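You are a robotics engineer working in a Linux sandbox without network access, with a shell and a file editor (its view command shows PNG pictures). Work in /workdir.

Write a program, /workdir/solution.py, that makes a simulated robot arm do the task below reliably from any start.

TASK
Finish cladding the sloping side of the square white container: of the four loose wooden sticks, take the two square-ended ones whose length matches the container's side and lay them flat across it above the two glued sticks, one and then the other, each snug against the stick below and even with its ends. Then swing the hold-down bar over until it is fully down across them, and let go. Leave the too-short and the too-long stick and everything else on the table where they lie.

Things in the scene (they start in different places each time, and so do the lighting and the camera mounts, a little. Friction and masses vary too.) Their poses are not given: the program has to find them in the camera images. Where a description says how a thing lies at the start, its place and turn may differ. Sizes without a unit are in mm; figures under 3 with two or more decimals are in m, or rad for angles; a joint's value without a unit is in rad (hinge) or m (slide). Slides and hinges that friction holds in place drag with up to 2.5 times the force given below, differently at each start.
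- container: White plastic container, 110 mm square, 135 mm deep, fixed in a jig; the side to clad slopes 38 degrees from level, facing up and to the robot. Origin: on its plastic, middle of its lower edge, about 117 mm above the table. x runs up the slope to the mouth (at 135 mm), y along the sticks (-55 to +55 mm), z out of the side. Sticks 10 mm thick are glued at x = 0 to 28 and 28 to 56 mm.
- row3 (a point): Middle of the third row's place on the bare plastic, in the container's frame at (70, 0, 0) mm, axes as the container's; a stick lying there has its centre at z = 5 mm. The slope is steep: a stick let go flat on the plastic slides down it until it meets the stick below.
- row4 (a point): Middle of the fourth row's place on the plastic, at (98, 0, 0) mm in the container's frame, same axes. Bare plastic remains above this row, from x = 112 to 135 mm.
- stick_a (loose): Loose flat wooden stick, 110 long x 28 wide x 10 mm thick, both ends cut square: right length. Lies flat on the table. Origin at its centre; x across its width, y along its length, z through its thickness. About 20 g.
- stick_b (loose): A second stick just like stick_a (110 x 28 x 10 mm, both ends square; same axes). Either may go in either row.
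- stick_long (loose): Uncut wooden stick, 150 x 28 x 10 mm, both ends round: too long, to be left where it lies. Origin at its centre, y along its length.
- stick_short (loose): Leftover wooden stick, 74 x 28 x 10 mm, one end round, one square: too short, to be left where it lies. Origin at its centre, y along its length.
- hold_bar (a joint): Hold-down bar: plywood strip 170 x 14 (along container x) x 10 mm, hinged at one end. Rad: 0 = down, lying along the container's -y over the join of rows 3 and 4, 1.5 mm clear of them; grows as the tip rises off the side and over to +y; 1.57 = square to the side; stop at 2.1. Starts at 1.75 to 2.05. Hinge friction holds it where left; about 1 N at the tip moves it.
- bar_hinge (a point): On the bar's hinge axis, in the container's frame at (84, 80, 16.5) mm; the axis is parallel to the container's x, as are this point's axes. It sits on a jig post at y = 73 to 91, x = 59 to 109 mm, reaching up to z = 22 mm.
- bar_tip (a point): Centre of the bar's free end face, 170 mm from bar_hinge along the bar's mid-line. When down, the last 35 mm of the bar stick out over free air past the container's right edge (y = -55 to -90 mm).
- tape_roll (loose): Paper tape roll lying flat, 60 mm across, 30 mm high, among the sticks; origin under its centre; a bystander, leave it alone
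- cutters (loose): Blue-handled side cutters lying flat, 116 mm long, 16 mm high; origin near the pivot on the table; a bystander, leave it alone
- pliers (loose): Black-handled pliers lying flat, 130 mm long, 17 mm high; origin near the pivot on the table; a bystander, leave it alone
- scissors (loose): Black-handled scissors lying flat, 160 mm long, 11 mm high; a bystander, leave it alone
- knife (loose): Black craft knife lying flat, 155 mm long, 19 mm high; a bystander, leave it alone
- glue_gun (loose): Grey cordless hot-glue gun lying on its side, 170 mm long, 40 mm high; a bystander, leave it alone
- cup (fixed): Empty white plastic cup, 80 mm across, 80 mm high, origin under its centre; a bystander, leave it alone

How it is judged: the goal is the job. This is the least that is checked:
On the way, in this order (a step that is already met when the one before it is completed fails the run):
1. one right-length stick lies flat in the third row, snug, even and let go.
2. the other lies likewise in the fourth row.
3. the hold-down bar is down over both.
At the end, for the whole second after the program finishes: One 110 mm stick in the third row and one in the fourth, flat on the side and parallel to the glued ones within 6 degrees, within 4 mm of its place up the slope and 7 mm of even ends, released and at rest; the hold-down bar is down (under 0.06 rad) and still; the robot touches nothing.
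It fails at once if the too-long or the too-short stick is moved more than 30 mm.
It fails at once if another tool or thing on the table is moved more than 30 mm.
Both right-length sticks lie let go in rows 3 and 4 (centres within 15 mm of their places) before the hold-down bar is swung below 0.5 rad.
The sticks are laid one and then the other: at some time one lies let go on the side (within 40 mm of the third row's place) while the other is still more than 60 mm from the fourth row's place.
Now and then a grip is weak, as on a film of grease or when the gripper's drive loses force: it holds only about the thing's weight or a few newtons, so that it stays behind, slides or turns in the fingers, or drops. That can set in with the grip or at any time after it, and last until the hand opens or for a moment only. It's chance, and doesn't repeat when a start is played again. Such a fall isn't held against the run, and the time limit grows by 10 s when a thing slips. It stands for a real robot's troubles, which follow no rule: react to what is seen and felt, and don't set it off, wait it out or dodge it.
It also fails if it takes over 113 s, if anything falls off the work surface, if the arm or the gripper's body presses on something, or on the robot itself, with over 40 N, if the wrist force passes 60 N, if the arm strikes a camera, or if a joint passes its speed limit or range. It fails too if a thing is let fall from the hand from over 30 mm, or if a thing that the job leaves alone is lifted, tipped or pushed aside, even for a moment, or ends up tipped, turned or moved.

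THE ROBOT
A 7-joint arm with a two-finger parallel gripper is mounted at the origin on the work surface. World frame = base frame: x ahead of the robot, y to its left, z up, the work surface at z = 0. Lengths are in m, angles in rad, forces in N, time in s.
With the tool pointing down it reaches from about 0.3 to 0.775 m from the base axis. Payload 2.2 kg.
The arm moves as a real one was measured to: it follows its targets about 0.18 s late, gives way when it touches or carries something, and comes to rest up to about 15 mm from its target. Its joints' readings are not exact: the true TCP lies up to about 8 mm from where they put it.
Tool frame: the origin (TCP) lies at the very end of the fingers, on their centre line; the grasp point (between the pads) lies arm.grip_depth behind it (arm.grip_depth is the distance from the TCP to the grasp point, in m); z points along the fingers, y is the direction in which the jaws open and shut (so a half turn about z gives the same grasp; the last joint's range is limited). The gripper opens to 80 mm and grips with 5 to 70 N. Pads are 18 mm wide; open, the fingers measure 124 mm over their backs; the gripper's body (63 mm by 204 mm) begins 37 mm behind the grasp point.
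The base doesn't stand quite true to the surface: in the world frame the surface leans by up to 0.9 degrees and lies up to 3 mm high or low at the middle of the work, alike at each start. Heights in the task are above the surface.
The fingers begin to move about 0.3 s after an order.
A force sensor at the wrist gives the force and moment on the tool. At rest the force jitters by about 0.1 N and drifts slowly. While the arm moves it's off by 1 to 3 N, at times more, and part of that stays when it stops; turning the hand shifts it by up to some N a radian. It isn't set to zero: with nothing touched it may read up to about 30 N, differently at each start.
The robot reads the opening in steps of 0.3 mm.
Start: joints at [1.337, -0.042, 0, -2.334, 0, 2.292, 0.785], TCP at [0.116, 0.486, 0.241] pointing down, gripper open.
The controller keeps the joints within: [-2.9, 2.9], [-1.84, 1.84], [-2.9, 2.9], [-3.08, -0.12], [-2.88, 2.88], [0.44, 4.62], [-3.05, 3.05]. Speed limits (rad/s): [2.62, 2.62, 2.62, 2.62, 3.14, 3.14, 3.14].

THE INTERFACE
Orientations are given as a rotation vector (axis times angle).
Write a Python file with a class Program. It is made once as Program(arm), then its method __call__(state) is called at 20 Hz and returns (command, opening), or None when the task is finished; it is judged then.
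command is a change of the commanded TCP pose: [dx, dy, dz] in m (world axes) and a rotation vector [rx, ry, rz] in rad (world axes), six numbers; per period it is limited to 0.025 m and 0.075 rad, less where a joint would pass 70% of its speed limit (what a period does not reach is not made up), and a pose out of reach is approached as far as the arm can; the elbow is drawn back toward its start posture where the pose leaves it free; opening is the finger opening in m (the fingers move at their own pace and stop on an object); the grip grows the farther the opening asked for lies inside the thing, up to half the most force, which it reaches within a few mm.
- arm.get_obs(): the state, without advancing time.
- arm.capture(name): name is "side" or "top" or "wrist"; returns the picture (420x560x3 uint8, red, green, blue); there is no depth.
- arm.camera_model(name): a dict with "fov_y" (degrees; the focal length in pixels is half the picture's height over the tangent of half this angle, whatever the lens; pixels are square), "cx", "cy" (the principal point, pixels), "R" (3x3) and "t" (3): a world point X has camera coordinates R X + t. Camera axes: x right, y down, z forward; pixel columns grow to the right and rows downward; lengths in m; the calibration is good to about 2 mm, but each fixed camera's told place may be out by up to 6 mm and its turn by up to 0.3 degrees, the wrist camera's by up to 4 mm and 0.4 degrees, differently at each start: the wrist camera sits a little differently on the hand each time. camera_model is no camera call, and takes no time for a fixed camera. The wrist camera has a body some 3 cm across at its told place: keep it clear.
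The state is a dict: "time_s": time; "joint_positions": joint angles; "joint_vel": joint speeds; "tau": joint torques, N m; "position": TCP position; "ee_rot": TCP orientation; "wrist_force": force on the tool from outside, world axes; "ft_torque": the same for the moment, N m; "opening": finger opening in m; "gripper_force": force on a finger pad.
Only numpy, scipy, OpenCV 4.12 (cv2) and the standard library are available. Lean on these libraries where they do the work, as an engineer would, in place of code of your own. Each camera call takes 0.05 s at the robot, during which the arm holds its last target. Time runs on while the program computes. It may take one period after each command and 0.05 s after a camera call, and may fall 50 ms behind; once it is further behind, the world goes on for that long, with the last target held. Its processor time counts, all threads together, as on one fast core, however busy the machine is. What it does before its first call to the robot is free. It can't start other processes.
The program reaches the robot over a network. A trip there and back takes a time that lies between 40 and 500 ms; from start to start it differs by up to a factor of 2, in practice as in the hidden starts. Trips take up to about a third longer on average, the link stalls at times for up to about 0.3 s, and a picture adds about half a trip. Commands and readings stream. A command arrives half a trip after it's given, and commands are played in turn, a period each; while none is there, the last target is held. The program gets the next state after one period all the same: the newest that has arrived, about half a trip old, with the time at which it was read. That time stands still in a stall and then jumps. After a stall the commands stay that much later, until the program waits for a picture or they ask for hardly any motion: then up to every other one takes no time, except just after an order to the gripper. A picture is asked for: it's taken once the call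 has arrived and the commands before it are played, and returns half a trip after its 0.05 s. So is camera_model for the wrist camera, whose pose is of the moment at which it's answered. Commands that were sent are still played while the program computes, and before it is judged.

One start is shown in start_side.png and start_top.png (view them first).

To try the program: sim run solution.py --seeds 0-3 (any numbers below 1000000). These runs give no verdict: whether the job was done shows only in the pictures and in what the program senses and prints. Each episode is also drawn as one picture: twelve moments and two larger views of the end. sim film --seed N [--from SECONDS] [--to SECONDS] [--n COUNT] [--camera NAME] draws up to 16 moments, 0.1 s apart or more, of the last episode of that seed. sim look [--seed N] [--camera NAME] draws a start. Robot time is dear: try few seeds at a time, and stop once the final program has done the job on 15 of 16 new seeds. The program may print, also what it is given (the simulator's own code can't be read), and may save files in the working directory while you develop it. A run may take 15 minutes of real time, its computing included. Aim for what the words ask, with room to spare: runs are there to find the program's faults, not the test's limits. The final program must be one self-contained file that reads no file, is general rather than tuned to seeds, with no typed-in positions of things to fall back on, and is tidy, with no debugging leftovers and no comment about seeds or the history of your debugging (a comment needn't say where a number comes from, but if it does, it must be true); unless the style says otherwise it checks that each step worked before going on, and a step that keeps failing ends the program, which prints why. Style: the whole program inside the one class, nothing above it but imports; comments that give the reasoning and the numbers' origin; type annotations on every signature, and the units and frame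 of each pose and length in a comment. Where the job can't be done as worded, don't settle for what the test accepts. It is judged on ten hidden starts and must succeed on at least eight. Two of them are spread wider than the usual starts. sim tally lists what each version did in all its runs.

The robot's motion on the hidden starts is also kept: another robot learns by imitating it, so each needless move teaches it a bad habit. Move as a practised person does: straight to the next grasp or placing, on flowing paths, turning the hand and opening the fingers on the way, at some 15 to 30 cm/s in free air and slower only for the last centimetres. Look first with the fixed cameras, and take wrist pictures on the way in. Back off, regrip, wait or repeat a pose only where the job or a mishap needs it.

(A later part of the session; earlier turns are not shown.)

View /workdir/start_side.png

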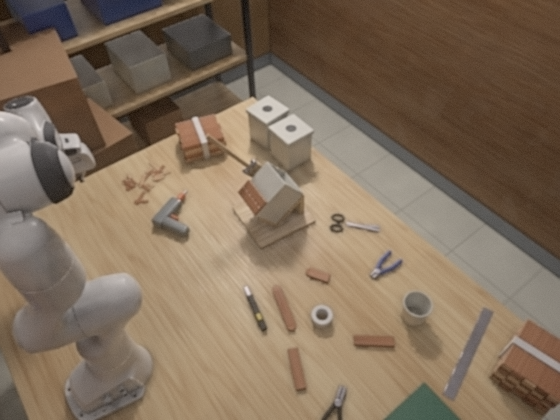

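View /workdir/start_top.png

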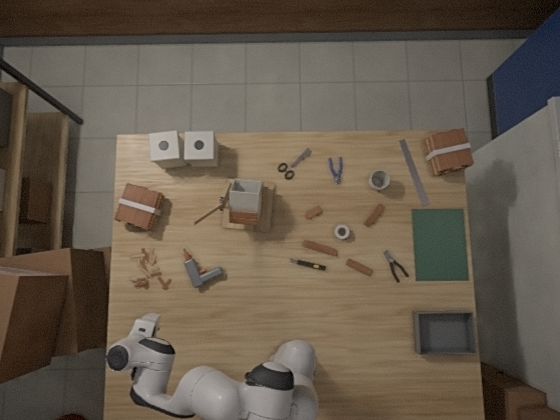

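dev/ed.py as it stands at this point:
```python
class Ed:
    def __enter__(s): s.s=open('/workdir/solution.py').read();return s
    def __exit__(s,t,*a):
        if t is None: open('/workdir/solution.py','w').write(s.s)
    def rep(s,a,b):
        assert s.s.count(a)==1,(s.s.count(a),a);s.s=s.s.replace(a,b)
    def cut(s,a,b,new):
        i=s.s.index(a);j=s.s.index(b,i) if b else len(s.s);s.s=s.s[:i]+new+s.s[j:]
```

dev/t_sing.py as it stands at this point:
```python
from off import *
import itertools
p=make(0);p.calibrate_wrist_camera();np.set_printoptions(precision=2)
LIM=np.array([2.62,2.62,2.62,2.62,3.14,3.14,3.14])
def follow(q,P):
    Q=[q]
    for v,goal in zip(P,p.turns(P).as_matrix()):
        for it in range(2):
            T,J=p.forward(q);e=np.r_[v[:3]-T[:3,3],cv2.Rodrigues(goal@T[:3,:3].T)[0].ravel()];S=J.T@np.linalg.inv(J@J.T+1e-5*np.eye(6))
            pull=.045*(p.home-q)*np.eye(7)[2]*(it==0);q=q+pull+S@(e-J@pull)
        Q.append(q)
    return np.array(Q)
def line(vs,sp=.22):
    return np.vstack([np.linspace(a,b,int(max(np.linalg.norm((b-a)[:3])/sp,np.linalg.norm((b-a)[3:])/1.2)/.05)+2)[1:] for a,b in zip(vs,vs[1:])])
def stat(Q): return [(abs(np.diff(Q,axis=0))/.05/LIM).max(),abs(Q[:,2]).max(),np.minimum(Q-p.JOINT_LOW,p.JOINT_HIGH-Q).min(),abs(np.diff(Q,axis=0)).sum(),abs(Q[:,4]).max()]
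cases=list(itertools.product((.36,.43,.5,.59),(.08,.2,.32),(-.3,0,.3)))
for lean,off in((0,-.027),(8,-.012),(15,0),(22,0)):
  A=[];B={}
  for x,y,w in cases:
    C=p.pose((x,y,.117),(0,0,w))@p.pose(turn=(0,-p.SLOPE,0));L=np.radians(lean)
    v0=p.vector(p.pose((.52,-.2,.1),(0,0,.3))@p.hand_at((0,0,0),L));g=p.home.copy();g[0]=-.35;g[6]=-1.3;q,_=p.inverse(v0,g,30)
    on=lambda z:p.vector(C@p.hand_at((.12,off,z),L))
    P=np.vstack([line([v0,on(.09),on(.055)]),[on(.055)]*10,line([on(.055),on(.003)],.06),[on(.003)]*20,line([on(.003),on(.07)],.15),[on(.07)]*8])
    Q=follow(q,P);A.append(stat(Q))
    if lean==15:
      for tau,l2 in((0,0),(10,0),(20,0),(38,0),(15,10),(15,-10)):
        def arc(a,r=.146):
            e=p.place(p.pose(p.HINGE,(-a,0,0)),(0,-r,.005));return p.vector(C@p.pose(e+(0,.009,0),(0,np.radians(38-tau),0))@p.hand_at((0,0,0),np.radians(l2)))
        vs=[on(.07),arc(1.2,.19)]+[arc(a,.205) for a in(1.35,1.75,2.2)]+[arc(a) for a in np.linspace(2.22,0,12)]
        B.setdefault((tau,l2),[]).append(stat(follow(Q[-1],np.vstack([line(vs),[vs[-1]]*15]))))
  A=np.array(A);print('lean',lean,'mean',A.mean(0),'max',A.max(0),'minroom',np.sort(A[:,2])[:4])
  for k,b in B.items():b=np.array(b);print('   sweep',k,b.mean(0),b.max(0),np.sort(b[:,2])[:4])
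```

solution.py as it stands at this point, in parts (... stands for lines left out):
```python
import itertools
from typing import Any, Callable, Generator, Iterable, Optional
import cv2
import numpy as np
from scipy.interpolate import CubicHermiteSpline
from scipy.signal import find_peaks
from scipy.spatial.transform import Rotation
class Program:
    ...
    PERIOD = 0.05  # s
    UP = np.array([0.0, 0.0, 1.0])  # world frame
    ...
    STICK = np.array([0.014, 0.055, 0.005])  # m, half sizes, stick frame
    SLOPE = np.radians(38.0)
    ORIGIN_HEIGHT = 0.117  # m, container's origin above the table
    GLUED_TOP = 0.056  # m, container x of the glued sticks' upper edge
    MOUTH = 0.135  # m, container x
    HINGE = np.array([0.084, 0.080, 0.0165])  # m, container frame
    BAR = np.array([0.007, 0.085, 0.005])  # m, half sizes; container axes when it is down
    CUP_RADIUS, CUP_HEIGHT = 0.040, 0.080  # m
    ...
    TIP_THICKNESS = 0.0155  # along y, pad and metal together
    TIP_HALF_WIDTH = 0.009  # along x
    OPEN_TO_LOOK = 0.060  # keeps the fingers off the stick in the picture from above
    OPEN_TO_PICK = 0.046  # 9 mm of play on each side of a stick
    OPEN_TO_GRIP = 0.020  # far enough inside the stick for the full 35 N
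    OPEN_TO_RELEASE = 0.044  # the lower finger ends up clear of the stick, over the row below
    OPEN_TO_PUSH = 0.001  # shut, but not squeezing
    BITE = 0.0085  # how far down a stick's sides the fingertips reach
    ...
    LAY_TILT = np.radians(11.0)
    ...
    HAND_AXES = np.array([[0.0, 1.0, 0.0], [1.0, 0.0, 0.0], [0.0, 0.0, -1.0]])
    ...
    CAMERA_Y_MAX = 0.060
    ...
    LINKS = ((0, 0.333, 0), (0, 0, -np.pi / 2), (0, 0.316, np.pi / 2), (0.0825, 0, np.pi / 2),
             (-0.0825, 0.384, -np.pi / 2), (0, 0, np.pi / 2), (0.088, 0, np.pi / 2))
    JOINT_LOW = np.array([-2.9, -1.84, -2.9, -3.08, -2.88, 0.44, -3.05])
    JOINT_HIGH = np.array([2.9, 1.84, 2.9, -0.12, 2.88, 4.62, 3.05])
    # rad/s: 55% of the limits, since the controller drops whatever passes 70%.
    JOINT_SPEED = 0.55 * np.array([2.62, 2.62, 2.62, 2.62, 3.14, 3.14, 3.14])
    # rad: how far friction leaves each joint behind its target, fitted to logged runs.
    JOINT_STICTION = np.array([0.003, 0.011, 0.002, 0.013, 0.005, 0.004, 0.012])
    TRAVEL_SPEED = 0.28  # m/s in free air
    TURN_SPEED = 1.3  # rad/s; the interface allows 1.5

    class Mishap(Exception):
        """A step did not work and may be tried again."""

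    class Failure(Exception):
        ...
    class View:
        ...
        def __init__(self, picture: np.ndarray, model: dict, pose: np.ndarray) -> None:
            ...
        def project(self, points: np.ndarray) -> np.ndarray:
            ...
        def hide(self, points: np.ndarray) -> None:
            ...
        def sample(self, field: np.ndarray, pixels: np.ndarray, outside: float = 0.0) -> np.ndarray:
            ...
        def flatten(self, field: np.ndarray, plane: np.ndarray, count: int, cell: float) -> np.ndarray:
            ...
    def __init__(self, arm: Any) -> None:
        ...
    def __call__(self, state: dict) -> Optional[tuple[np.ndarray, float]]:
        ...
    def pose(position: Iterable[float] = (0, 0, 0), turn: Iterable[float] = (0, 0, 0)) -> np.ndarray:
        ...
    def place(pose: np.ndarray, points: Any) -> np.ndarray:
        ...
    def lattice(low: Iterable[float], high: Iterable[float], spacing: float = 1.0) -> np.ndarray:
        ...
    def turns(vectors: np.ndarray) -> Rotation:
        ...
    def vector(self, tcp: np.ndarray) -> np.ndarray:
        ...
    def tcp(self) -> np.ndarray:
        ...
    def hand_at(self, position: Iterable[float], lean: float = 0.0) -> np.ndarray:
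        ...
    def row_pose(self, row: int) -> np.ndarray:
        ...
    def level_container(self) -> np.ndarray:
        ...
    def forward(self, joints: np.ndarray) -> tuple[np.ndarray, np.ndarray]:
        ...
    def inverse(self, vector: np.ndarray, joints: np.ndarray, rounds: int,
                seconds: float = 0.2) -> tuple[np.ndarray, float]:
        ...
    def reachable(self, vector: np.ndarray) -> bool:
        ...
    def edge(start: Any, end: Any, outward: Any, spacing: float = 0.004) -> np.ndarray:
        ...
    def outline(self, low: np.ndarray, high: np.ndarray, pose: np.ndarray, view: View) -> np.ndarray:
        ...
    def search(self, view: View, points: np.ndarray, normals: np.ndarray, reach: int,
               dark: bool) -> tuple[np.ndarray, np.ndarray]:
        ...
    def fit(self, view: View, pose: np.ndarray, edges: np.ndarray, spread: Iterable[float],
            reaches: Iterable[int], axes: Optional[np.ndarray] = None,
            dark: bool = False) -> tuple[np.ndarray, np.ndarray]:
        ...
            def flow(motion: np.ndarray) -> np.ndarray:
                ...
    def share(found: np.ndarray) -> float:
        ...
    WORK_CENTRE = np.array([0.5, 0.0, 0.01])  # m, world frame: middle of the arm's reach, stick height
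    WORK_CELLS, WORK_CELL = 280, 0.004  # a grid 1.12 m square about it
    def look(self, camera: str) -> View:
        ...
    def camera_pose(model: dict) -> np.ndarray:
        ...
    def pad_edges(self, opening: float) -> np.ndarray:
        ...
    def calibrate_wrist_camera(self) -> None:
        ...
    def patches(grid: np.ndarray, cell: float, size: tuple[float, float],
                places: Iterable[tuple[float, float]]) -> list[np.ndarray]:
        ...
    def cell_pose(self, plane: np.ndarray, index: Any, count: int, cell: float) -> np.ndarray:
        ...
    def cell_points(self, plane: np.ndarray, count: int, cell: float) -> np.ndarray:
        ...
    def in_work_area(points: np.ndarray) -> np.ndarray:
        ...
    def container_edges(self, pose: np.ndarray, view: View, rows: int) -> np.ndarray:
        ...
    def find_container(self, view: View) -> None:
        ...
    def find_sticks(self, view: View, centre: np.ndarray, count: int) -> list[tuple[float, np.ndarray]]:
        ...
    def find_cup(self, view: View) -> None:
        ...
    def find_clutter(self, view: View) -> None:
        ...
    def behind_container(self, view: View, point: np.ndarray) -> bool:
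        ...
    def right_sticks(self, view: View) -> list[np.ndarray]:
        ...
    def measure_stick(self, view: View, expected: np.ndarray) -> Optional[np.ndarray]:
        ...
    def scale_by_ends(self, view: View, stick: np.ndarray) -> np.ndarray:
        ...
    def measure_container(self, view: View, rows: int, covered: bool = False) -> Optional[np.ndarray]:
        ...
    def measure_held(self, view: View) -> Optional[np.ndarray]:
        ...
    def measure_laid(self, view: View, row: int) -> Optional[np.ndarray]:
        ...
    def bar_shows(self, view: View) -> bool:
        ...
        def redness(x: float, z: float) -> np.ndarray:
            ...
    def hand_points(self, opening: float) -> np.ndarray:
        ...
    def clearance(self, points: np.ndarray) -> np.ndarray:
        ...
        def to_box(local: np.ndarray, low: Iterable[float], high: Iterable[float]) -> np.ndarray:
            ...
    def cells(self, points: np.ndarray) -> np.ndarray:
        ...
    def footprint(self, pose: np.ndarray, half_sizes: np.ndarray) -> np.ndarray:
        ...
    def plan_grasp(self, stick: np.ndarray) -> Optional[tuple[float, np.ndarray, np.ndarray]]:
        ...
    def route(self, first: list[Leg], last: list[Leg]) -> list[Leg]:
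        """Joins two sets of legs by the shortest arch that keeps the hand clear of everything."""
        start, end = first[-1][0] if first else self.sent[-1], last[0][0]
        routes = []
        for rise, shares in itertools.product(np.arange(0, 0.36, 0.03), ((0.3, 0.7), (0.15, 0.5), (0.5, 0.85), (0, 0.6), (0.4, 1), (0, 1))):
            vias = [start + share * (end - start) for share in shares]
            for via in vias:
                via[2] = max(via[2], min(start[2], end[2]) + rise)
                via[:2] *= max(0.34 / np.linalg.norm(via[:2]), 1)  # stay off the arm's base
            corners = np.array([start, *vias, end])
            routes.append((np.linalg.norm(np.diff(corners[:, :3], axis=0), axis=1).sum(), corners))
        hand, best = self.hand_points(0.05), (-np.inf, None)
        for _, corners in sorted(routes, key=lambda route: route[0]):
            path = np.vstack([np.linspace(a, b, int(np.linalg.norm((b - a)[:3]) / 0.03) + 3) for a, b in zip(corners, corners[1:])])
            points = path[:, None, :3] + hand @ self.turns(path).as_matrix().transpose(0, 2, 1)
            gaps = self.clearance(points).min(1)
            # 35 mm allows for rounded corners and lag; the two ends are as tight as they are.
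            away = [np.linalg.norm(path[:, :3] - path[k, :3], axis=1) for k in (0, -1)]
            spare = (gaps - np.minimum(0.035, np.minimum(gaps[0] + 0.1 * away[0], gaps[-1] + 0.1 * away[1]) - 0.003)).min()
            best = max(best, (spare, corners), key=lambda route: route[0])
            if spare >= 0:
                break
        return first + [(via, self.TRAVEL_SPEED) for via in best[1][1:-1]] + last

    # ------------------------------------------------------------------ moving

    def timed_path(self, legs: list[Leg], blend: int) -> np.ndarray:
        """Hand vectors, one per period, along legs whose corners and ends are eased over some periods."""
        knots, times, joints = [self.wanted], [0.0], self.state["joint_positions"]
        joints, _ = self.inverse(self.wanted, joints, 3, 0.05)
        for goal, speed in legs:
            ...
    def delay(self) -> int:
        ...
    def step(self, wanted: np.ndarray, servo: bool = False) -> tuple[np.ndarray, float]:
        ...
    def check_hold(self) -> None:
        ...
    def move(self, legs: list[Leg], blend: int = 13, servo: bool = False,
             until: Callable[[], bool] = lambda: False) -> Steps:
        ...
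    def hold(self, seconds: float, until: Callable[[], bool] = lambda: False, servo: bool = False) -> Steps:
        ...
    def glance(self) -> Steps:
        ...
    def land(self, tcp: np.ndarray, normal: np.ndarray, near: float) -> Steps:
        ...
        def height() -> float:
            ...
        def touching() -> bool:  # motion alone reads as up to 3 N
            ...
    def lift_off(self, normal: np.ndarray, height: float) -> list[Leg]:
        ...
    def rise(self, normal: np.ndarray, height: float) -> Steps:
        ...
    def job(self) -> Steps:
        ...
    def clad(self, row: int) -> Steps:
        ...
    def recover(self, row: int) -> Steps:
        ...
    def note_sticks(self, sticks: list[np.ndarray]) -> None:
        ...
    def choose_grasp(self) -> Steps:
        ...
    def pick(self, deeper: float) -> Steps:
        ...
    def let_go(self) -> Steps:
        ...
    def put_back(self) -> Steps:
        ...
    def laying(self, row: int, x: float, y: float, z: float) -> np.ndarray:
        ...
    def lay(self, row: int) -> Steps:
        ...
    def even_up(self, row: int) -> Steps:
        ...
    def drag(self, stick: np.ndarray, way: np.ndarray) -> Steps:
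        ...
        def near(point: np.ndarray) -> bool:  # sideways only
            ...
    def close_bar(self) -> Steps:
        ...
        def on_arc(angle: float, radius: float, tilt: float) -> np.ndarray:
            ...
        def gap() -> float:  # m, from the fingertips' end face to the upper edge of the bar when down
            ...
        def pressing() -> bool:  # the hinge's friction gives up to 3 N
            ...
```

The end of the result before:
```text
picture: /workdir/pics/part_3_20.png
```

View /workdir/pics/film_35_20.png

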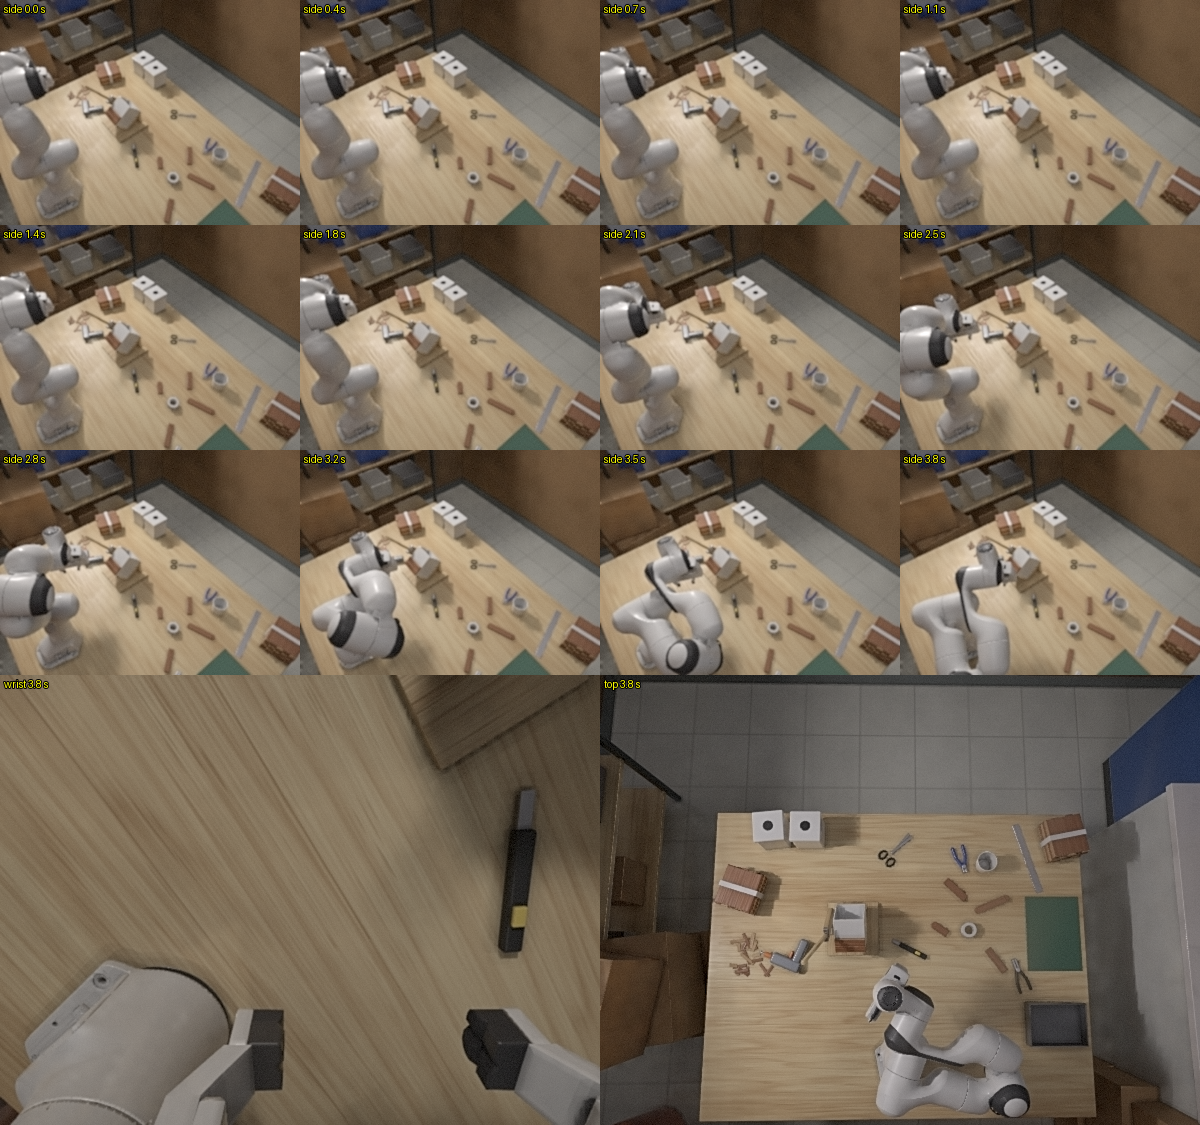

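```bash
cd /workdir/dev && cat > t_job.py <<'E'
exec(open('t_sing.py').read().split('for lean,off')[0])
import os
def scenes():
    if not os.path.exists('scenes.pkl'):
        S=[]
        for s in range(60):
            p=make(s);p.calibrate_wrist_camera();v=p.look('top');p.find_container(v);p.find_cup(v);p.find_clutter(v);S.append((p.container,p.cup,p.clutter,p.right_sticks(v),p.mount))
        pickle.dump(S,open('scenes.pkl','wb'))
    S=pickle.load(open('scenes.pkl','rb'));rng=np.random.default_rng(0)
    for k in range(40):
        C=p.pose((rng.uniform(.33,.62),rng.uniform(.05,.36),.117),(0,0,rng.uniform(-.4,.4)))@p.pose(turn=(0,-p.SLOPE,0));T=[]
        while len(T)<2:
            t=p.pose((rng.uniform(.28,.72),rng.uniform(-.48,.03),.005),(0,0,rng.uniform(0,3.14)))
            if .32<np.hypot(*t[:2,3])<.76 and C[1,3]-t[1,3]>.17:T.append(t)
        S.append((C,np.array([2.,2]),S[0][2]*0,T,S[0][4]))
    return S
def links(q):
    F=[np.eye(4)]
    for (a,d_,al),an in zip(p.LINKS,q):
        c,s,ca,sa=np.cos(an),np.sin(an),np.cos(al),np.sin(al);F.append(F[-1]@np.array([[c,-s,0,a],[s*ca,c*ca,-sa,-d_*sa],[s*sa,c*sa,ca,d_*ca],[0,0,0,1]]))
    return np.array(F[1:])[:,:3,3]
def go(legs,b,rest=8):
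    global q
    P=p.timed_path(legs,b);p.wanted=P[-1];p.sent=[P[-1]];Q=follow(q,np.vstack([P,[P[-1]]*rest]));q=Q[-1];p.state=dict(p.state,joint_positions=q)
    cl=p.clearance(P[:,None,:3]+p.hand_points(.05)@p.turns(P).as_matrix().transpose(0,2,1)).min()
    L=np.array([links(x) for x in Q[::2]]);fore=L[:,3:4]+np.linspace(0,1,8)[:,None]*(L[:,4:5]-L[:,3:4])
    return np.array([abs(Q[:,2]).max(),np.minimum(Q-p.JOINT_LOW,p.JOINT_HIGH-Q).min(),np.hypot(*P[:,:2].T).min(),P[:,2].max(),len(P)*.05,cl,(abs(np.diff(Q,axis=0))/.05/LIM).max(),p.clearance(np.concatenate([fore,L[:,4:]],1)).min()])
R=[];home=p.state
for k,(C,cup,cl,T,M) in enumerate(scenes()):
    p.state=home;q=p.home.copy();p.wanted=p.vector(p.tcp());p.sent=[p.wanted];p.container,p.cup,p.clutter,p.sticks,p.mount=C,cup,cl.copy(),list(T),M;r=[];t=time.process_time()
    for row in(3,4):
        p.held=None;pl=[(*x,i) for i,x in enumerate(map(p.plan_grasp,p.sticks)) if x]
        if not pl: print(k,'NOPLAN',[x[:2,3] for x in p.sticks]);break
        c,S,G,i=min(pl,key=lambda x:x[0]);del p.sticks[i]
        if c>4:print(k,'cost %.1f'%c)
        r.append(go(p.route([],[(p.vector(S@p.pose((0,0,z))@G),v) for z,v in((.12,.28),(.08,.2))]),13));go([(p.vector(S@G),.08)],7,20);p.held=np.linalg.inv(G)
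        over=[(p.vector(p.pose(h*p.UP)@p.laying(row,.004,y,0)),v) for y,h,v in((-.03,.075,.28),(-.003,.055,.18))]
        r.append(go(p.route(p.lift_off(p.UP,.06),over),9));go([(p.vector(p.laying(row,.004,0,0)),.06)],7,20);p.held=None;go(p.lift_off(C[:3,2],.065),5)
    if len(r)==4:
        r=np.array(r);R.append(r)
        if r[:,0].max()>1 or r[:,1].min()<.1 or r[:,5].min()<.005 or r[:,7].min()<.09: print(k,'C',C[:2,3],'q3',r[:,0],'room',r[:,1],'rmin',r[:,2],'cl',r[:,5]*1e3,'arm',r[:,7])
R=np.array(R);np.set_printoptions(precision=3)
print('q3 room rmin zmax T clear v armclear');print(np.median(R,0));print(R.max(0));print(R.min(0))
E
time python t_job.py
```

```text
4 cost 4.2
6 C [0.47 0.26] q3 [0.86 0.23 0.12 0.07] room [0.08 0.52 0.57 0.72] rmin [0.30 0.51 0.53 0.57] cl [109.14  24.05  29.41  28.17] arm [0.22 0.16 0.17 0.17]
9 cost 4.3
10 C [0.43 0.23] q3 [0.88 0.57 0.28 0.17] room [0.05 0.35 0.38 0.40] rmin [0.29 0.45 0.47 0.52] cl [100.40  29.34  41.34  30.72] arm [0.23 0.17 0.18 0.17]
14 C [0.57 0.12] q3 [0.96 0.18 0.27 0.21] room [0.10 0.61 0.76 0.99] rmin [0.29 0.54 0.59 0.65] cl [130.60  29.34  31.53  26.87] arm [0.21 0.15 0.17 0.14]
17 C [0.54 0.20] q3 [1.32 0.32 0.20 0.13] room [-0.08 -0.02  0.49  0.53] rmin [0.24 0.46 0.46 0.46] cl [206.34  24.04  28.19  29.16] arm [0.33 0.16 0.16 0.17]
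20 cost 5.2
20 C [0.39 0.21] q3 [0.80 0.73 0.28 0.36] room [-0.11  0.19  0.28  0.43] rmin [0.23 0.40 0.44 0.49] cl [59.56 24.26 26.18 11.36] arm [0.20 0.16 0.16 0.14]
23 C [0.46 0.29] q3 [0.98 0.54 0.22 0.22] room [-0.02  0.37  0.43  0.47] rmin [0.27 0.45 0.52 0.56] cl [158.87  24.45  30.67  24.18] arm [0.29 0.18 0.18 0.14]
25 C [0.51 0.25] q3 [0.78 0.20 0.17 0.15] room [0.05 0.53 0.60 0.75] rmin [0.29 0.50 0.53 0.55] cl [112.49  24.42  29.03  30.22] arm [0.22 0.16 0.17 0.17]
26 cost 5.2
28 cost 6.4
30 C [0.42 0.20] q3 [1.07 0.31 0.22 0.29] room [0.27 0.45 0.19 0.32] rmin [0.33 0.50 0.40 0.43] cl [47.92 29.34 34.44 33.94] arm [0.21 0.16 0.19 0.17]
34 C [0.41 0.17] q3 [1.03 0.22 0.29 0.32] room [0.19 0.36 0.24 0.42] rmin [0.34 0.46 0.41 0.45] cl [37.07 29.34 33.43 36.94] arm [0.23 0.16 0.18 0.16]
39 cost 4.5
40 C [0.37 0.20] q3 [2.02 1.14 0.31 0.53] room [ 0.37 -1.12 -1.25 -1.08] rmin [0.31 0.43 0.41 0.45] cl [49.92 24.93 30.64 31.18] arm [0.22 0.15 0.18 0.14]
44 C [0.50 0.19] q3 [0.98 0.30 0.30 0.27] room [0.08 0.74 0.55 0.70] rmin [0.31 0.56 0.51 0.54] cl [53.85 28.77 59.66 37.23] arm [0.21 0.16 0.19 0.18]
45 C [0.54 0.19] q3 [0.90 0.25 0.22 0.18] room [0.09 0.77 0.44 0.49] rmin [0.33 0.58 0.52 0.54] cl [79.45 29.34 32.39 38.19] arm [0.21 0.16 0.18 0.15]
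49 C [0.36 0.28] q3 [1.02 0.54 0.35 0.32] room [0.35 0.30 0.31 0.44] rmin [0.34 0.43 0.44 0.48] cl [43.35 24.56 28.59 28.60] arm [0.23 0.16 0.16 0.17]
50 C [0.57 0.17] q3 [1.14 0.23 0.31 0.22] room [0.06 0.53 0.72 0.86] rmin [0.33 0.44 0.55 0.58] cl [139.53  29.34  33.27  38.25] arm [0.26 0.15 0.17 0.16]
58 C [0.54 0.14] q3 [0.82 0.18 0.04 0.05] room [0.07 0.66 0.63 0.80] rmin [0.29 0.55 0.55 0.58] cl [73.17 24.52 28.83 29.92] arm [0.22 0.16 0.17 0.14]
60 C [0.51 0.13] q3 [0.46 0.16 0.15 0.13] room [0.29 0.63 0.57 0.72] rmin [0.37 0.53 0.52 0.57] cl [33.39 24.32 29.23 24.06] arm [0.19 0.16 0.12 0.08]
61 C [0.58 0.06] q3 [1.12 0.23 0.14 0.11] room [0.01 0.75 0.20 0.28] rmin [0.29 0.48 0.36 0.35] cl [124.10  29.34  30.94  36.44] arm [0.25 0.15 0.16 0.15]
62 C [0.51 0.17] q3 [1.03 0.22 0.30 0.28] room [0.44 0.78 0.63 0.85] rmin [0.35 0.57 0.54 0.61] cl [55.26 29.34 31.04 36.06] arm [0.26 0.14 0.16 0.15]
64 C [0.50 0.15] q3 [0.99 0.24 0.23 0.12] room [0.11 0.40 0.09 0.18] rmin [0.33 0.38 0.32 0.31] cl [83.59 29.34 33.41 36.44] arm [0.22 0.17 0.19 0.18]
65 C [0.43 0.10] q3 [1.03 0.22 0.28 0.32] room [0.43 0.42 0.28 0.48] rmin [0.35 0.49 0.44 0.49] cl [37.81 29.34 33.00 36.44] arm [0.24 0.15 0.17 0.16]
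69 C [0.34 0.28] q3 [1.12 0.71 0.49 0.51] room [0.37 0.20 0.25 0.38] rmin [0.32 0.41 0.43 0.48] cl [41.62 24.32 27.49 28.41] arm [0.21 0.16 0.17 0.17]
72 C [0.57 0.18] q3 [1.29 0.29 0.31 0.26] room [-0.16  0.48  0.76  0.93] rmin [0.22 0.40 0.57 0.61] cl [188.79  29.34  31.13  36.44] arm [0.32 0.15 0.17 0.16]
73 C [0.60 0.09] q3 [1.22 0.22 0.27 0.21] room [-0.05  0.80  0.31  0.36] rmin [0.27 0.53 0.42 0.41] cl [164.66  29.34  31.41  36.44] arm [0.29 0.15 0.16 0.15]
76 C [0.48 0.08] q3 [2.07 0.92 0.24 0.32] room [ 0.30 -0.99 -1.07 -0.93] rmin [0.31 0.54 0.50 0.56] cl [56.65 29.34 33.80 36.44] arm [0.26 0.19 0.20 0.16]
77 C [0.38 0.26] q3 [0.70 0.70 1.08 0.81] room [0.22 0.34 0.02 0.11] rmin [0.36 0.46 0.34 0.36] cl [45.76 24.90 29.71 29.89] arm [0.18 0.18 0.18 0.19]
79 C [0.55 0.33] q3 [1.16 0.30 0.15 0.09] room [-0.19  0.38  0.72  0.85] rmin [0.21 0.45 0.56 0.58] cl [285.03  24.90  29.08  29.89] arm [0.42 0.18 0.18 0.19]
80 C [0.53 0.15] q3 [1.12 0.28 0.28 0.21] room [-0.03  0.42  0.58  0.70] rmin [0.25 0.36 0.51 0.52] cl [125.39  29.34  31.35  36.44] arm [0.25 0.15 0.17 0.16]
81 C [0.56 0.20] q3 [1.62 2.24 1.71 1.86] room [ 0.02  0.25  0.15 -0.36] rmin [0.33 0.35 0.50 0.49] cl [128.98  29.34  25.42  35.69] arm [0.25 0.19 0.19 0.20]
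84 C [0.44 0.18] q3 [1.28 0.30 0.11 0.16] room [-0.11  0.34  0.36  0.54] rmin [0.24 0.40 0.47 0.54] cl [78.76 29.34 33.83 36.44] arm [0.22 0.16 0.18 0.17]
89 C [0.43 0.10] q3 [1.00 0.26 0.17 0.17] room [0.06 0.32 0.28 0.48] rmin [0.28 0.34 0.45 0.51] cl [43.00 29.34 33.46 36.44] arm [0.16 0.16 0.18 0.16]
91 C [0.53 0.16] q3 [1.37 0.30 0.13 0.12] room [-0.23  0.44  0.56  0.76] rmin [0.21 0.44 0.55 0.60] cl [207.30  29.34  33.24  36.44] arm [0.34 0.19 0.20 0.19]
93 C [0.44 0.36] q3 [2.14 2.06 1.81 1.99] room [-0.18  0.24 -0.94 -0.18] rmin [0.24 0.40 0.37 0.38] cl [96.04 29.34 30.32 36.44] arm [0.24 0.19 0.20 0.20]
94 C [0.59 0.16] q3 [0.99 0.21 0.18 0.21] room [-0.05  0.66  0.57  0.54] rmin [0.25 0.54 0.61 0.66] cl [247.52  24.32  27.06  28.41] arm [0.37 0.16 0.17 0.17]
95 C [0.50 0.11] q3 [1.97 2.37 0.35 0.24] room [-0.03  0.31  0.43  0.47] rmin [0.31 0.38 0.40 0.40] cl [56.78 29.34 30.59 36.44] arm [0.18 0.14 0.15 0.15]
97 C [0.45 0.11] q3 [1.94 2.07 1.47 0.89] room [ 0.29  0.47 -0.20 -1.00] rmin [0.31 0.39 0.41 0.46] cl [48.21 29.34 24.46 36.44] arm [0.25 0.19 0.19 0.19]
q3 room rmin zmax T clear v armclear
[[0.729 0.267 0.352 0.240 3.800 0.067 0.456 0.221]
 [0.210 0.551 0.503 0.239 2.650 0.025 0.351 0.161]
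 [0.263 0.465 0.497 0.222 2.550 0.030 0.333 0.169]
 [0.207 0.544 0.535 0.255 2.850 0.030 0.315 0.163]]
[[2.139 0.681 0.441 0.394 5.200 0.285 2.046 0.415]
 [2.366 0.982 0.652 0.395 3.950 0.029 0.609 0.192]
 [1.811 0.871 0.615 0.271 3.400 0.060 0.659 0.201]
 [1.989 1.033 0.663 0.308 3.950 0.038 0.559 0.208]]
[[ 0.328 -0.233  0.208  0.240  2.900  0.026  0.219  0.145]
 [ 0.071 -1.118  0.344  0.234  2.100  0.023  0.163  0.112]
 [ 0.037 -1.254  0.322  0.218  1.500  0.024  0.159  0.121]
 [ 0.013 -1.076  0.313  0.251  2.100  0.011  0.165  0.080]]

real	0m40.466s
user	0m41.347s
sys	0m1.036s
```

```bash
cd /workdir && cat > dev/e6.py <<'E'
import sys; sys.path.insert(0,'dev')
from ed import Ed
with Ed() as e:
    e.rep('''    TRAVEL_SPEED =''','''    KEEP_OFF_BASE = 0.42  # m from the base axis; a swing closer in folds the arm and throws the elbow out
    TRAVEL_SPEED =''')
    e.cut('''        routes = []
        for rise, shares''','''    # ------------------------------------------------------------------ moving''','''        routes = []
        crests = ((0.3, 0.7), (0.15, 0.5), (0.5, 0.85), (0, 0.6), (0.4, 1), (0, 1))  # shares of the way
        for rise, shares in itertools.product(np.arange(0, 0.36, 0.03), crests):
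            corners = start + np.outer((0, *shares, 1), end - start)
            corners[1:3, 2] = np.maximum(corners[1:3, 2], min(start[2], end[2]) + rise)
            routes.append((np.linalg.norm(np.diff(corners[:, :3], axis=0), axis=1), corners))
        hand, best = self.hand_points(0.05), (-np.inf, None)
        for lengths, corners in sorted(routes, key=lambda route: route[0].sum()):
            path = np.vstack([start] + [np.linspace(a, b, int(length / 0.03) + 3)[1:]
                                        for a, b, length in zip(corners, corners[1:], lengths)])
            radius = np.linalg.norm(path[:, :2], axis=1)
            least = np.min([radius[k] + 0.5 * np.linalg.norm(path[:, :2] - path[k, :2], axis=1) for k in (0, -1)], 0)
            path[:, :2] *= np.maximum(np.minimum(least, self.KEEP_OFF_BASE) / radius, 1)[:, None]
            gaps = self.clearance(path[:, None, :3] + hand @ self.turns(path).as_matrix().transpose(0, 2, 1)).min(1)
            # 35 mm allows for rounded corners and lag; the two ends are as tight as they are.
            ends = np.min([gaps[k] + 0.1 * np.linalg.norm(path[:, :3] - path[k, :3], axis=1) for k in (0, -1)], 0)
            spare = (gaps - np.minimum(0.035, ends - 0.003)).min()
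            best = max(best, (spare, path), key=lambda route: route[0])
            if spare >= 0:
                break
        return first + [(via, self.TRAVEL_SPEED) for via in best[1][1:-1]] + last

''')
E
python dev/e6.py; cd dev; sed -i 's/^R=\[\];home=p.state/R=[];home=p.state\nif len(sys.argv)>1: p.KEEP_OFF_BASE=float(sys.argv[1])/' t_job.py; nproc; for r in 0.38 0.42 0.46 0.5; do (OMP_NUM_THREADS=1 python t_job.py $r > out_$r.txt &) ; done; sleep 100; for r in 0.38 0.42 0.46 0.5; do echo == $r; grep -v cost out_$r.txt; done
```

```text
4
== 0.38
== 0.42
== 0.46
== 0.5
Traceback (most recent call last):
Traceback (most recent call last):
  File "/workdir/dev/t_job.py", line 30, in <module>
    for k,(C,cup,cl,T,M) in enumerate(scenes()):
                                      ~~~~~~^^
  File "/workdir/dev/t_job.py", line 30, in <module>
    for k,(C,cup,cl,T,M) in enumerate(scenes()):
                                      ~~~~~~^^
  File "/workdir/dev/t_job.py", line 11, in scenes
    C=p.pose((rng.uniform(.33,.62),rng.uniform(.05,.36),.117),(0,0,rng.uniform(-.4,.4)))@p.pose(turn=(0,-p.SLOPE,0));T=[]
      ^
  File "/workdir/dev/t_job.py", line 11, in scenes
    C=p.pose((rng.uniform(.33,.62),rng.uniform(.05,.36),.117),(0,0,rng.uniform(-.4,.4)))@p.pose(turn=(0,-p.SLOPE,0));T=[]
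      ^
UnboundLocalError: cannot access local variable 'p' where it is not associated with a value
UnboundLocalError: cannot access local variable 'p' where it is not associated with a value
Traceback (most recent call last):
  File "/workdir/dev/t_job.py", line 30, in <module>
    for k,(C,cup,cl,T,M) in enumerate(scenes()):
                                      ~~~~~~^^
  File "/workdir/dev/t_job.py", line 11, in scenes
    C=p.pose((rng.uniform(.33,.62),rng.uniform(.05,.36),.117),(0,0,rng.uniform(-.4,.4)))@p.pose(turn=(0,-p.SLOPE,0));T=[]
      ^
UnboundLocalError: cannot access local variable 'p' where it is not associated with a value
Traceback (most recent call last):
  File "/workdir/dev/t_job.py", line 30, in <module>
    for k,(C,cup,cl,T,M) in enumerate(scenes()):
                                      ~~~~~~^^
  File "/workdir/dev/t_job.py", line 11, in scenes
    C=p.pose((rng.uniform(.33,.62),rng.uniform(.05,.36),.117),(0,0,rng.uniform(-.4,.4)))@p.pose(turn=(0,-p.SLOPE,0));T=[]
      ^
UnboundLocalError: cannot access local variable 'p' where it is not associated with a value
```

```bash
cd /workdir/dev; sed -i "s/^def scenes():/def scenes():\n    global p/" t_job.py; for r in 0.38 0.42 0.46 0.5; do OMP_NUM_THREADS=1 python t_job.py $r > out_$r.txt & done; wait; for r in 0.38 0.42 0.46 0.5; do echo == $r; grep -v cost out_$r.txt; done
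```

```text
== 0.38
17 C [0.54 0.20] q3 [0.91 0.26 0.20 0.14] room [0.00 0.04 0.49 0.53] rmin [0.38 0.46 0.46 0.46] cl [95.29 24.04 28.33 29.16] arm [0.22 0.16 0.16 0.17]
34 C [0.41 0.17] q3 [1.01 0.22 0.29 0.32] room [0.24 0.36 0.24 0.42] rmin [0.38 0.46 0.41 0.45] cl [43.24 29.34 33.43 36.94] arm [0.24 0.16 0.18 0.16]
40 C [0.37 0.20] q3 [1.19 0.76 0.41 0.51] room [0.46 0.23 0.19 0.30] rmin [0.38 0.42 0.40 0.45] cl [39.69 24.93 30.28 31.18] arm [0.22 0.15 0.17 0.14]
44 C [0.50 0.19] q3 [1.08 0.29 0.30 0.27] room [0.43 0.74 0.55 0.70] rmin [0.38 0.56 0.51 0.54] cl [45.55 28.81 59.66 37.23] arm [0.21 0.16 0.19 0.18]
60 C [0.51 0.13] q3 [0.46 0.16 0.15 0.13] room [0.31 0.63 0.57 0.72] rmin [0.38 0.53 0.52 0.57] cl [33.21 24.32 29.23 24.06] arm [0.19 0.16 0.12 0.08]
61 C [0.58 0.06] q3 [1.13 0.23 0.14 0.11] room [0.39 0.75 0.20 0.28] rmin [0.38 0.48 0.36 0.35] cl [42.08 29.34 30.94 36.44] arm [0.24 0.15 0.16 0.15]
64 C [0.50 0.15] q3 [0.81 0.20 0.23 0.12] room [0.26 0.40 0.09 0.18] rmin [0.38 0.38 0.32 0.31] cl [50.11 29.34 33.39 36.44] arm [0.18 0.17 0.19 0.18]
65 C [0.43 0.10] q3 [1.03 0.22 0.28 0.32] room [0.55 0.42 0.28 0.48] rmin [0.38 0.49 0.44 0.49] cl [37.70 29.34 33.00 36.44] arm [0.26 0.15 0.17 0.16]
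66 C [0.50 0.14] q3 [1.09 0.23 0.26 0.20] room [0.37 0.63 0.29 0.33] rmin [0.38 0.49 0.36 0.35] cl [55.16 29.34 31.79 36.44] arm [0.25 0.15 0.17 0.16]
69 C [0.34 0.28] q3 [1.03 0.72 0.49 0.51] room [0.41 0.20 0.25 0.38] rmin [0.38 0.41 0.43 0.48] cl [36.45 24.32 27.46 28.41] arm [0.21 0.16 0.17 0.17]
76 C [0.48 0.08] q3 [1.51 0.28 0.11 0.17] room [0.51 0.66 0.51 0.55] rmin [0.38 0.54 0.49 0.56] cl [60.46 29.34 31.26 36.44] arm [0.28 0.14 0.15 0.14]
77 C [0.38 0.26] q3 [0.69 0.70 1.01 0.80] room [0.29 0.34 0.10 0.13] rmin [0.38 0.46 0.38 0.37] cl [38.93 24.90 29.71 29.89] arm [0.18 0.18 0.18 0.19]
80 C [0.53 0.15] q3 [1.05 0.26 0.28 0.21] room [0.45 0.43 0.58 0.70] rmin [0.37 0.36 0.51 0.52] cl [46.53 29.34 31.35 36.44] arm [0.25 0.15 0.17 0.16]
81 C [0.56 0.20] q3 [1.62 2.22 1.71 1.86] room [ 0.15  0.25  0.15 -0.36] rmin [0.36 0.35 0.50 0.49] cl [96.43 29.34 25.43 35.70] arm [0.20 0.19 0.19 0.20]
84 C [0.44 0.18] q3 [1.33 0.29 0.11 0.16] room [0.40 0.34 0.35 0.54] rmin [0.38 0.40 0.47 0.54] cl [49.98 29.34 33.83 36.44] arm [0.25 0.16 0.18 0.17]
89 C [0.43 0.10] q3 [1.04 0.27 0.17 0.17] room [0.40 0.32 0.28 0.48] rmin [0.35 0.34 0.45 0.51] cl [43.04 29.34 33.47 36.44] arm [0.25 0.16 0.18 0.16]
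93 C [0.44 0.36] q3 [1.11 0.32 0.33 0.28] room [0.21 0.32 0.19 0.28] rmin [0.38 0.40 0.38 0.38] cl [96.02 29.34 32.33 36.44] arm [0.23 0.18 0.19 0.18]
95 C [0.50 0.11] q3 [1.97 2.37 0.35 0.24] room [0.17 0.31 0.43 0.47] rmin [0.38 0.38 0.40 0.40] cl [38.70 29.34 30.59 36.44] arm [0.24 0.14 0.15 0.15]
97 C [0.45 0.11] q3 [1.98 2.10 1.47 0.93] room [ 0.36  0.46 -0.15 -1.00] rmin [0.38 0.39 0.41 0.46] cl [48.12 29.34 24.44 36.44] arm [0.25 0.19 0.19 0.19]
q3 room rmin zmax T clear v armclear
[[0.693 0.329 0.378 0.240 3.900 0.052 0.430 0.218]
 [0.204 0.560 0.503 0.239 2.650 0.025 0.351 0.161]
 [0.262 0.474 0.495 0.222 2.550 0.030 0.333 0.169]
 [0.206 0.548 0.535 0.255 2.850 0.030 0.315 0.163]]
[[1.984 0.681 0.441 0.394 5.400 0.178 2.456 0.343]
 [2.367 0.981 0.652 0.395 3.950 0.029 0.597 0.192]
 [1.715 0.871 0.615 0.271 3.400 0.060 0.574 0.195]
 [1.863 1.033 0.663 0.308 3.950 0.038 0.558 0.208]]
[[ 0.328  0.004  0.353  0.240  2.950  0.026  0.219  0.141]
 [ 0.071  0.044  0.344  0.234  2.100  0.023  0.163  0.112]
 [ 0.036 -0.154  0.322  0.218  1.500  0.024  0.159  0.121]
 [ 0.013 -0.997  0.313  0.251  2.100  0.011  0.165  0.080]]
== 0.42
17 C [0.54 0.20] q3 [0.71 0.21 0.20 0.14] room [0.06 0.09 0.49 0.53] rmin [0.42 0.46 0.46 0.46] cl [55.48 24.04 28.42 29.16] arm [0.19 0.16 0.16 0.17]
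40 C [0.37 0.20] q3 [1.06 0.77 0.45 0.51] room [0.48 0.23 0.20 0.30] rmin [0.42 0.42 0.40 0.45] cl [49.92 24.93 30.23 31.18] arm [0.22 0.15 0.17 0.14]
60 C [0.51 0.13] q3 [0.45 0.15 0.15 0.13] room [0.42 0.63 0.57 0.72] rmin [0.42 0.53 0.52 0.57] cl [33.16 24.32 29.23 24.06] arm [0.16 0.16 0.12 0.08]
64 C [0.50 0.15] q3 [0.82 0.20 0.23 0.12] room [0.40 0.40 0.09 0.18] rmin [0.39 0.38 0.32 0.31] cl [51.45 29.34 33.39 36.44] arm [0.25 0.17 0.19 0.18]
76 C [0.48 0.08] q3 [1.09 0.30 0.11 0.17] room [0.57 0.66 0.51 0.55] rmin [0.42 0.54 0.49 0.56] cl [54.82 29.34 31.27 36.44] arm [0.28 0.14 0.15 0.14]
95 C [0.50 0.11] q3 [1.97 2.38 0.36 0.24] room [0.22 0.31 0.43 0.47] rmin [0.39 0.38 0.41 0.40] cl [62.38 29.34 30.59 36.44] arm [0.27 0.14 0.15 0.15]
q3 room rmin zmax T clear v armclear
[[0.665 0.453 0.418 0.288 4.050 0.051 0.390 0.216]
 [0.189 0.560 0.503 0.239 2.650 0.025 0.352 0.161]
 [0.262 0.484 0.495 0.222 2.575 0.031 0.332 0.168]
 [0.204 0.560 0.535 0.255 2.850 0.030 0.311 0.162]]
[[1.973 0.681 0.441 0.394 5.250 0.146 0.861 0.305]
 [2.376 0.981 0.652 0.395 3.950 0.029 0.591 0.188]
 [0.853 0.871 0.615 0.271 3.400 0.060 0.568 0.195]
 [0.769 1.033 0.663 0.308 3.950 0.038 0.558 0.208]]
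[[0.328 0.062 0.353 0.240 3.000 0.026 0.218 0.145]
 [0.071 0.090 0.344 0.234 2.100 0.023 0.163 0.112]
 [0.035 0.092 0.322 0.218 1.500 0.026 0.159 0.121]
 [0.014 0.181 0.313 0.251 2.100 0.011 0.165 0.080]]
== 0.46
17 C [0.54 0.20] q3 [0.77 0.23 0.20 0.14] room [0.04 0.07 0.49 0.53] rmin [0.46 0.46 0.46 0.46] cl [54.67 24.04 28.38 29.16] arm [0.26 0.16 0.16 0.17]
60 C [0.51 0.13] q3 [0.46 0.15 0.15 0.13] room [0.61 0.63 0.57 0.72] rmin [0.46 0.53 0.52 0.57] cl [49.76 24.32 29.23 24.06] arm [0.19 0.16 0.12 0.08]
64 C [0.50 0.15] q3 [0.69 0.17 0.22 0.12] room [0.40 0.40 0.09 0.18] rmin [0.39 0.38 0.32 0.31] cl [50.62 29.34 33.38 36.44] arm [0.26 0.17 0.19 0.18]
81 C [0.56 0.20] q3 [1.62 2.22 1.71 1.86] room [ 0.14  0.25  0.15 -0.36] rmin [0.36 0.35 0.50 0.49] cl [55.86 29.34 25.43 35.70] arm [0.25 0.19 0.19 0.20]
95 C [0.50 0.11] q3 [1.07 0.21 0.28 0.25] room [0.22 0.35 0.44 0.49] rmin [0.39 0.39 0.41 0.40] cl [54.57 29.34 30.91 36.44] arm [0.24 0.14 0.15 0.15]
q3 room rmin zmax T clear v armclear
[[0.611 0.572 0.458 0.333 4.150 0.047 0.342 0.221]
 [0.178 0.560 0.503 0.239 2.650 0.025 0.351 0.161]
 [0.266 0.474 0.495 0.222 2.600 0.031 0.325 0.168]
 [0.207 0.548 0.535 0.255 2.850 0.030 0.312 0.162]]
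[[1.619 0.735 0.459 0.394 5.400 0.116 0.778 0.278]
 [2.224 0.980 0.652 0.395 3.950 0.029 0.590 0.190]
 [1.715 0.871 0.615 0.271 3.400 0.060 0.566 0.195]
 [1.863 1.033 0.663 0.278 3.850 0.038 0.558 0.208]]
[[ 0.330  0.042  0.353  0.240  3.150  0.026  0.177  0.145]
 [ 0.070  0.073  0.344  0.234  2.100  0.023  0.162  0.112]
 [ 0.035  0.092  0.322  0.219  1.500  0.025  0.159  0.121]
 [ 0.014 -0.359  0.313  0.251  2.100  0.011  0.165  0.080]]
== 0.5
60 C [0.51 0.13] q3 [0.42 0.14 0.15 0.13] room [0.71 0.63 0.57 0.72] rmin [0.50 0.53 0.52 0.57] cl [44.95 24.32 29.25 24.06] arm [0.19 0.16 0.12 0.08]
64 C [0.50 0.15] q3 [0.61 0.16 0.22 0.12] room [0.40 0.40 0.09 0.18] rmin [0.39 0.38 0.32 0.31] cl [56.94 29.34 33.37 36.44] arm [0.27 0.17 0.19 0.18]
81 C [0.56 0.20] q3 [1.65 2.22 1.71 1.86] room [ 0.14  0.25  0.15 -0.36] rmin [0.36 0.35 0.50 0.49] cl [45.95 29.34 25.43 35.70] arm [0.25 0.19 0.19 0.20]
q3 room rmin zmax T clear v armclear
[[0.523 0.704 0.498 0.364 4.400 0.048 0.297 0.230]
 [0.176 0.562 0.503 0.239 2.650 0.025 0.350 0.161]
 [0.243 0.504 0.499 0.223 2.600 0.031 0.323 0.168]
 [0.208 0.556 0.535 0.255 2.850 0.030 0.309 0.162]]
[[1.647 0.746 0.499 0.394 5.550 0.085 1.092 0.277]
 [2.222 0.980 0.652 0.395 4.000 0.029 0.591 0.190]
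 [1.715 0.871 0.615 0.271 3.450 0.060 0.566 0.195]
 [1.863 1.033 0.663 0.278 3.850 0.038 0.558 0.208]]
[[ 0.323  0.103  0.353  0.240  3.250  0.026  0.158  0.145]
 [ 0.060  0.123  0.344  0.234  2.100  0.023  0.162  0.112]
 [ 0.034  0.092  0.322  0.219  1.500  0.025  0.159  0.121]
 [ 0.014 -0.359  0.313  0.251  2.100  0.011  0.165  0.080]]
```

```bash
cd /workdir/dev; sed -i 's/KEEP_OFF_BASE = 0.42/KEEP_OFF_BASE = 0.45/' ../solution.py; cat > t_job2.py <<'E'
src=open('t_job.py').read().split('R=[];home')[0];exec(src)
S=scenes();home=p.state
for k in (81,95,17):
    C,cup,cl,T,M=S[k];q=p.home.copy();p.state=home;p.wanted=p.vector(p.tcp());p.sent=[p.wanted];p.container,p.cup,p.clutter,p.sticks,p.mount=C,cup,cl.copy(),list(T),M;p.held=None
    c,St,G=min(map(p.plan_grasp,T),key=lambda x:x[0]);print(k,c,p.vector(St@G),'lean',np.arcsin(G[1,2]))
    P=p.timed_path(p.route([],[(p.vector(St@p.pose((0,0,z))@G),v) for z,v in((.12,.28),(.08,.2))]),13);Q=follow(q,np.vstack([P,[P[-1]]*30]))
    for i in range(0,len(Q),10):print(Q[i],P[min(i,len(P)-1)])
E
python t_job2.py; sed -n 1,60p t_j.py
```

```text
81 0.40919062409368995 [ 0.36  0.01  0.00  0.94  0.23 -0.16] lean 0.2792526803190927
[ 1.34 -0.04  0.00 -2.33  0.00  2.29  0.79] [ 0.12  0.49  0.24  1.34 -0.00  0.00]
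[ 1.30 -0.18 -0.04 -2.44 -0.02  2.28  0.76] [ 0.15  0.43  0.27  1.29  0.03 -0.02]
[ 1.15 -0.34 -0.16 -2.50 -0.08  2.26  0.64] [ 0.26  0.37  0.30  1.18  0.09 -0.06]
[ 0.98 -0.38 -0.31 -2.54 -0.10  2.33  0.42] [ 0.36  0.27  0.30  1.10  0.14 -0.10]
[ 0.79 -0.43 -0.44 -2.68 -0.10  2.46  0.19] [ 0.39  0.15  0.26  1.03  0.17 -0.13]
[ 0.66 -0.35 -0.62 -2.88 -0.01  2.75 -0.13] [ 0.38  0.05  0.17  0.97  0.21 -0.15]
[ 1.09 -0.17 -1.08 -2.92  0.53  2.99 -0.68] [ 0.36  0.01  0.10  0.94  0.23 -0.16]
[ 1.69 -0.13 -1.62 -2.88  0.82  3.03 -0.91] [ 0.36  0.01  0.08  0.94  0.23 -0.16]
[ 1.67 -0.15 -1.62 -2.89  0.75  3.04 -0.86] [ 0.36  0.01  0.08  0.94  0.23 -0.16]
[ 1.65 -0.16 -1.61 -2.89  0.70  3.05 -0.83] [ 0.36  0.01  0.08  0.94  0.23 -0.16]
[ 1.65 -0.17 -1.61 -2.90  0.67  3.06 -0.81] [ 0.36  0.01  0.08  0.94  0.23 -0.16]
95 0.606649240901233 [ 0.38 -0.10  0.00  0.45  0.12 -0.25] lean 0.2792526803190927
[ 1.34 -0.04  0.00 -2.33  0.00  2.29  0.79] [ 0.12  0.49  0.24  1.34 -0.00  0.00]
[ 1.31 -0.19 -0.02 -2.40 -0.02  2.23  0.81] [ 0.14  0.44  0.28  1.26  0.01 -0.02]
[ 1.19 -0.37 -0.10 -2.34 -0.09  2.03  0.81] [ 0.23  0.39  0.38  1.09  0.03 -0.07]
[ 1.03 -0.43 -0.21 -2.34 -0.15  2.02  0.73] [ 0.33  0.30  0.39  0.93  0.05 -0.11]
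[ 0.85 -0.48 -0.34 -2.38 -0.19  2.08  0.59] [ 0.41  0.19  0.39  0.80  0.07 -0.15]
[ 0.66 -0.50 -0.46 -2.46 -0.21  2.20  0.44] [ 0.44  0.07  0.35  0.68  0.09 -0.19]
[ 0.50 -0.40 -0.58 -2.66 -0.17  2.52  0.27] [ 0.44 -0.02  0.25  0.57  0.10 -0.22]
[ 0.50 -0.22 -0.78 -2.84  0.09  2.88 -0.07] [ 0.39 -0.09  0.15  0.47  0.12 -0.25]
[ 0.96  0.05 -1.10 -2.77  1.08  2.91 -0.85] [ 0.38 -0.10  0.10  0.45  0.12 -0.25]
[ 0.70  0.14 -0.82 -2.73  1.29  2.88 -1.02] [ 0.38 -0.10  0.08  0.45  0.12 -0.25]
[ 0.54  0.12 -0.67 -2.73  1.26  2.91 -1.00] [ 0.38 -0.10  0.08  0.45  0.12 -0.25]
[ 0.41  0.11 -0.54 -2.74  1.24  2.92 -0.99] [ 0.38 -0.10  0.08  0.45  0.12 -0.25]
[ 0.31  0.10 -0.43 -2.74  1.22  2.94 -0.97] [ 0.38 -0.10  0.08  0.45  0.12 -0.25]
17 1.932102667923369 [ 0.35 -0.36  0.00  2.74  0.00 -0.00] lean 0.0
[ 1.34 -0.04  0.00 -2.33  0.00  2.29  0.79] [ 0.12  0.49  0.24  1.34 -0.00  0.00]
[ 1.31 -0.18 -0.04 -2.42 -0.01  2.24  0.64] [ 0.14  0.44  0.27  1.45 -0.00  0.00]
[ 1.21 -0.28 -0.19 -2.42 -0.06  2.14  0.16] [ 0.25  0.37  0.30  1.70 -0.00  0.00]
[ 1.05 -0.29 -0.34 -2.42 -0.12  2.14 -0.29] [ 0.35  0.28  0.30  1.87 -0.00  0.00]
[ 0.86 -0.31 -0.46 -2.42 -0.16  2.13 -0.69] [ 0.42  0.15  0.30  2.00 -0.00  0.00]
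[ 0.66 -0.30 -0.57 -2.44 -0.20  2.18 -1.09] [ 0.45  0.02  0.28  2.12 -0.00  0.00]
[ 0.44 -0.26 -0.66 -2.49 -0.21  2.27 -1.52] [ 0.43 -0.11  0.25  2.26 -0.00  0.00]
[ 0.22 -0.16 -0.75 -2.53 -0.16  2.41 -2.03] [ 0.38 -0.23  0.20  2.44 -0.00  0.00]
[-0.02  0.13 -0.72 -2.49  0.16  2.58 -2.76] [ 0.34 -0.34  0.13  2.69 -0.00  0.00]
[-0.27  0.35 -0.50 -2.38  0.36  2.66 -3.01] [ 0.35 -0.36  0.08  2.74  0.00 -0.00]
[-0.34  0.34 -0.43 -2.38  0.31  2.67 -2.98] [ 0.35 -0.36  0.08  2.74  0.00 -0.00]
[-0.41  0.33 -0.37 -2.38  0.26  2.67 -2.95] [ 0.35 -0.36  0.08  2.74  0.00 -0.00]
[-0.46  0.32 -0.32 -2.38  0.22  2.68 -2.92] [ 0.35 -0.36  0.08  2.74  0.00 -0.00]
from off import *
log,pics=pickle.load(open(sorted(glob.glob('logs/*'))[-1],'rb'));p=make(0)
np.set_printoptions(precision=2)
def sim(mode,k):
    q=log[0]['joint_positions'].copy();Q=[]
    for l in log:
        goal=p.turns(l['sent']).as_matrix();q0=q.copy()
        for it in range(3):
            T,J=p.forward(q);e=np.r_[l['sent'][:3]-T[:3,3],cv2.Rodrigues(goal@T[:3,:3].T)[0].ravel()];S=J.T@np.linalg.inv(J@J.T+1e-5*np.eye(6))
            pull=k*(p.home-q)*mode*(it==0);q=q+pull+S@(e-J@pull)
        Q.append(q)
    return np.array(Q)
M=np.array([l['joint_positions'] for l in log])
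for name,mode in dict(all=np.ones(7),q3=np.eye(7)[2],no1=np.array([0,1,1,1,1,1,0]),q234=np.array([0,1,1,1,0,0,0])).items():
    for k in(0,.02,.05,.1,.2,.5):
        Q=sim(mode,k);print(name,k,np.abs(Q[:-9]-M[9:]).mean(0))
for i in range(0,len(log),12):print('%.1f'%log[i]['time_s'],log[i]['tag'][:14].ljust(14),M[i])
```

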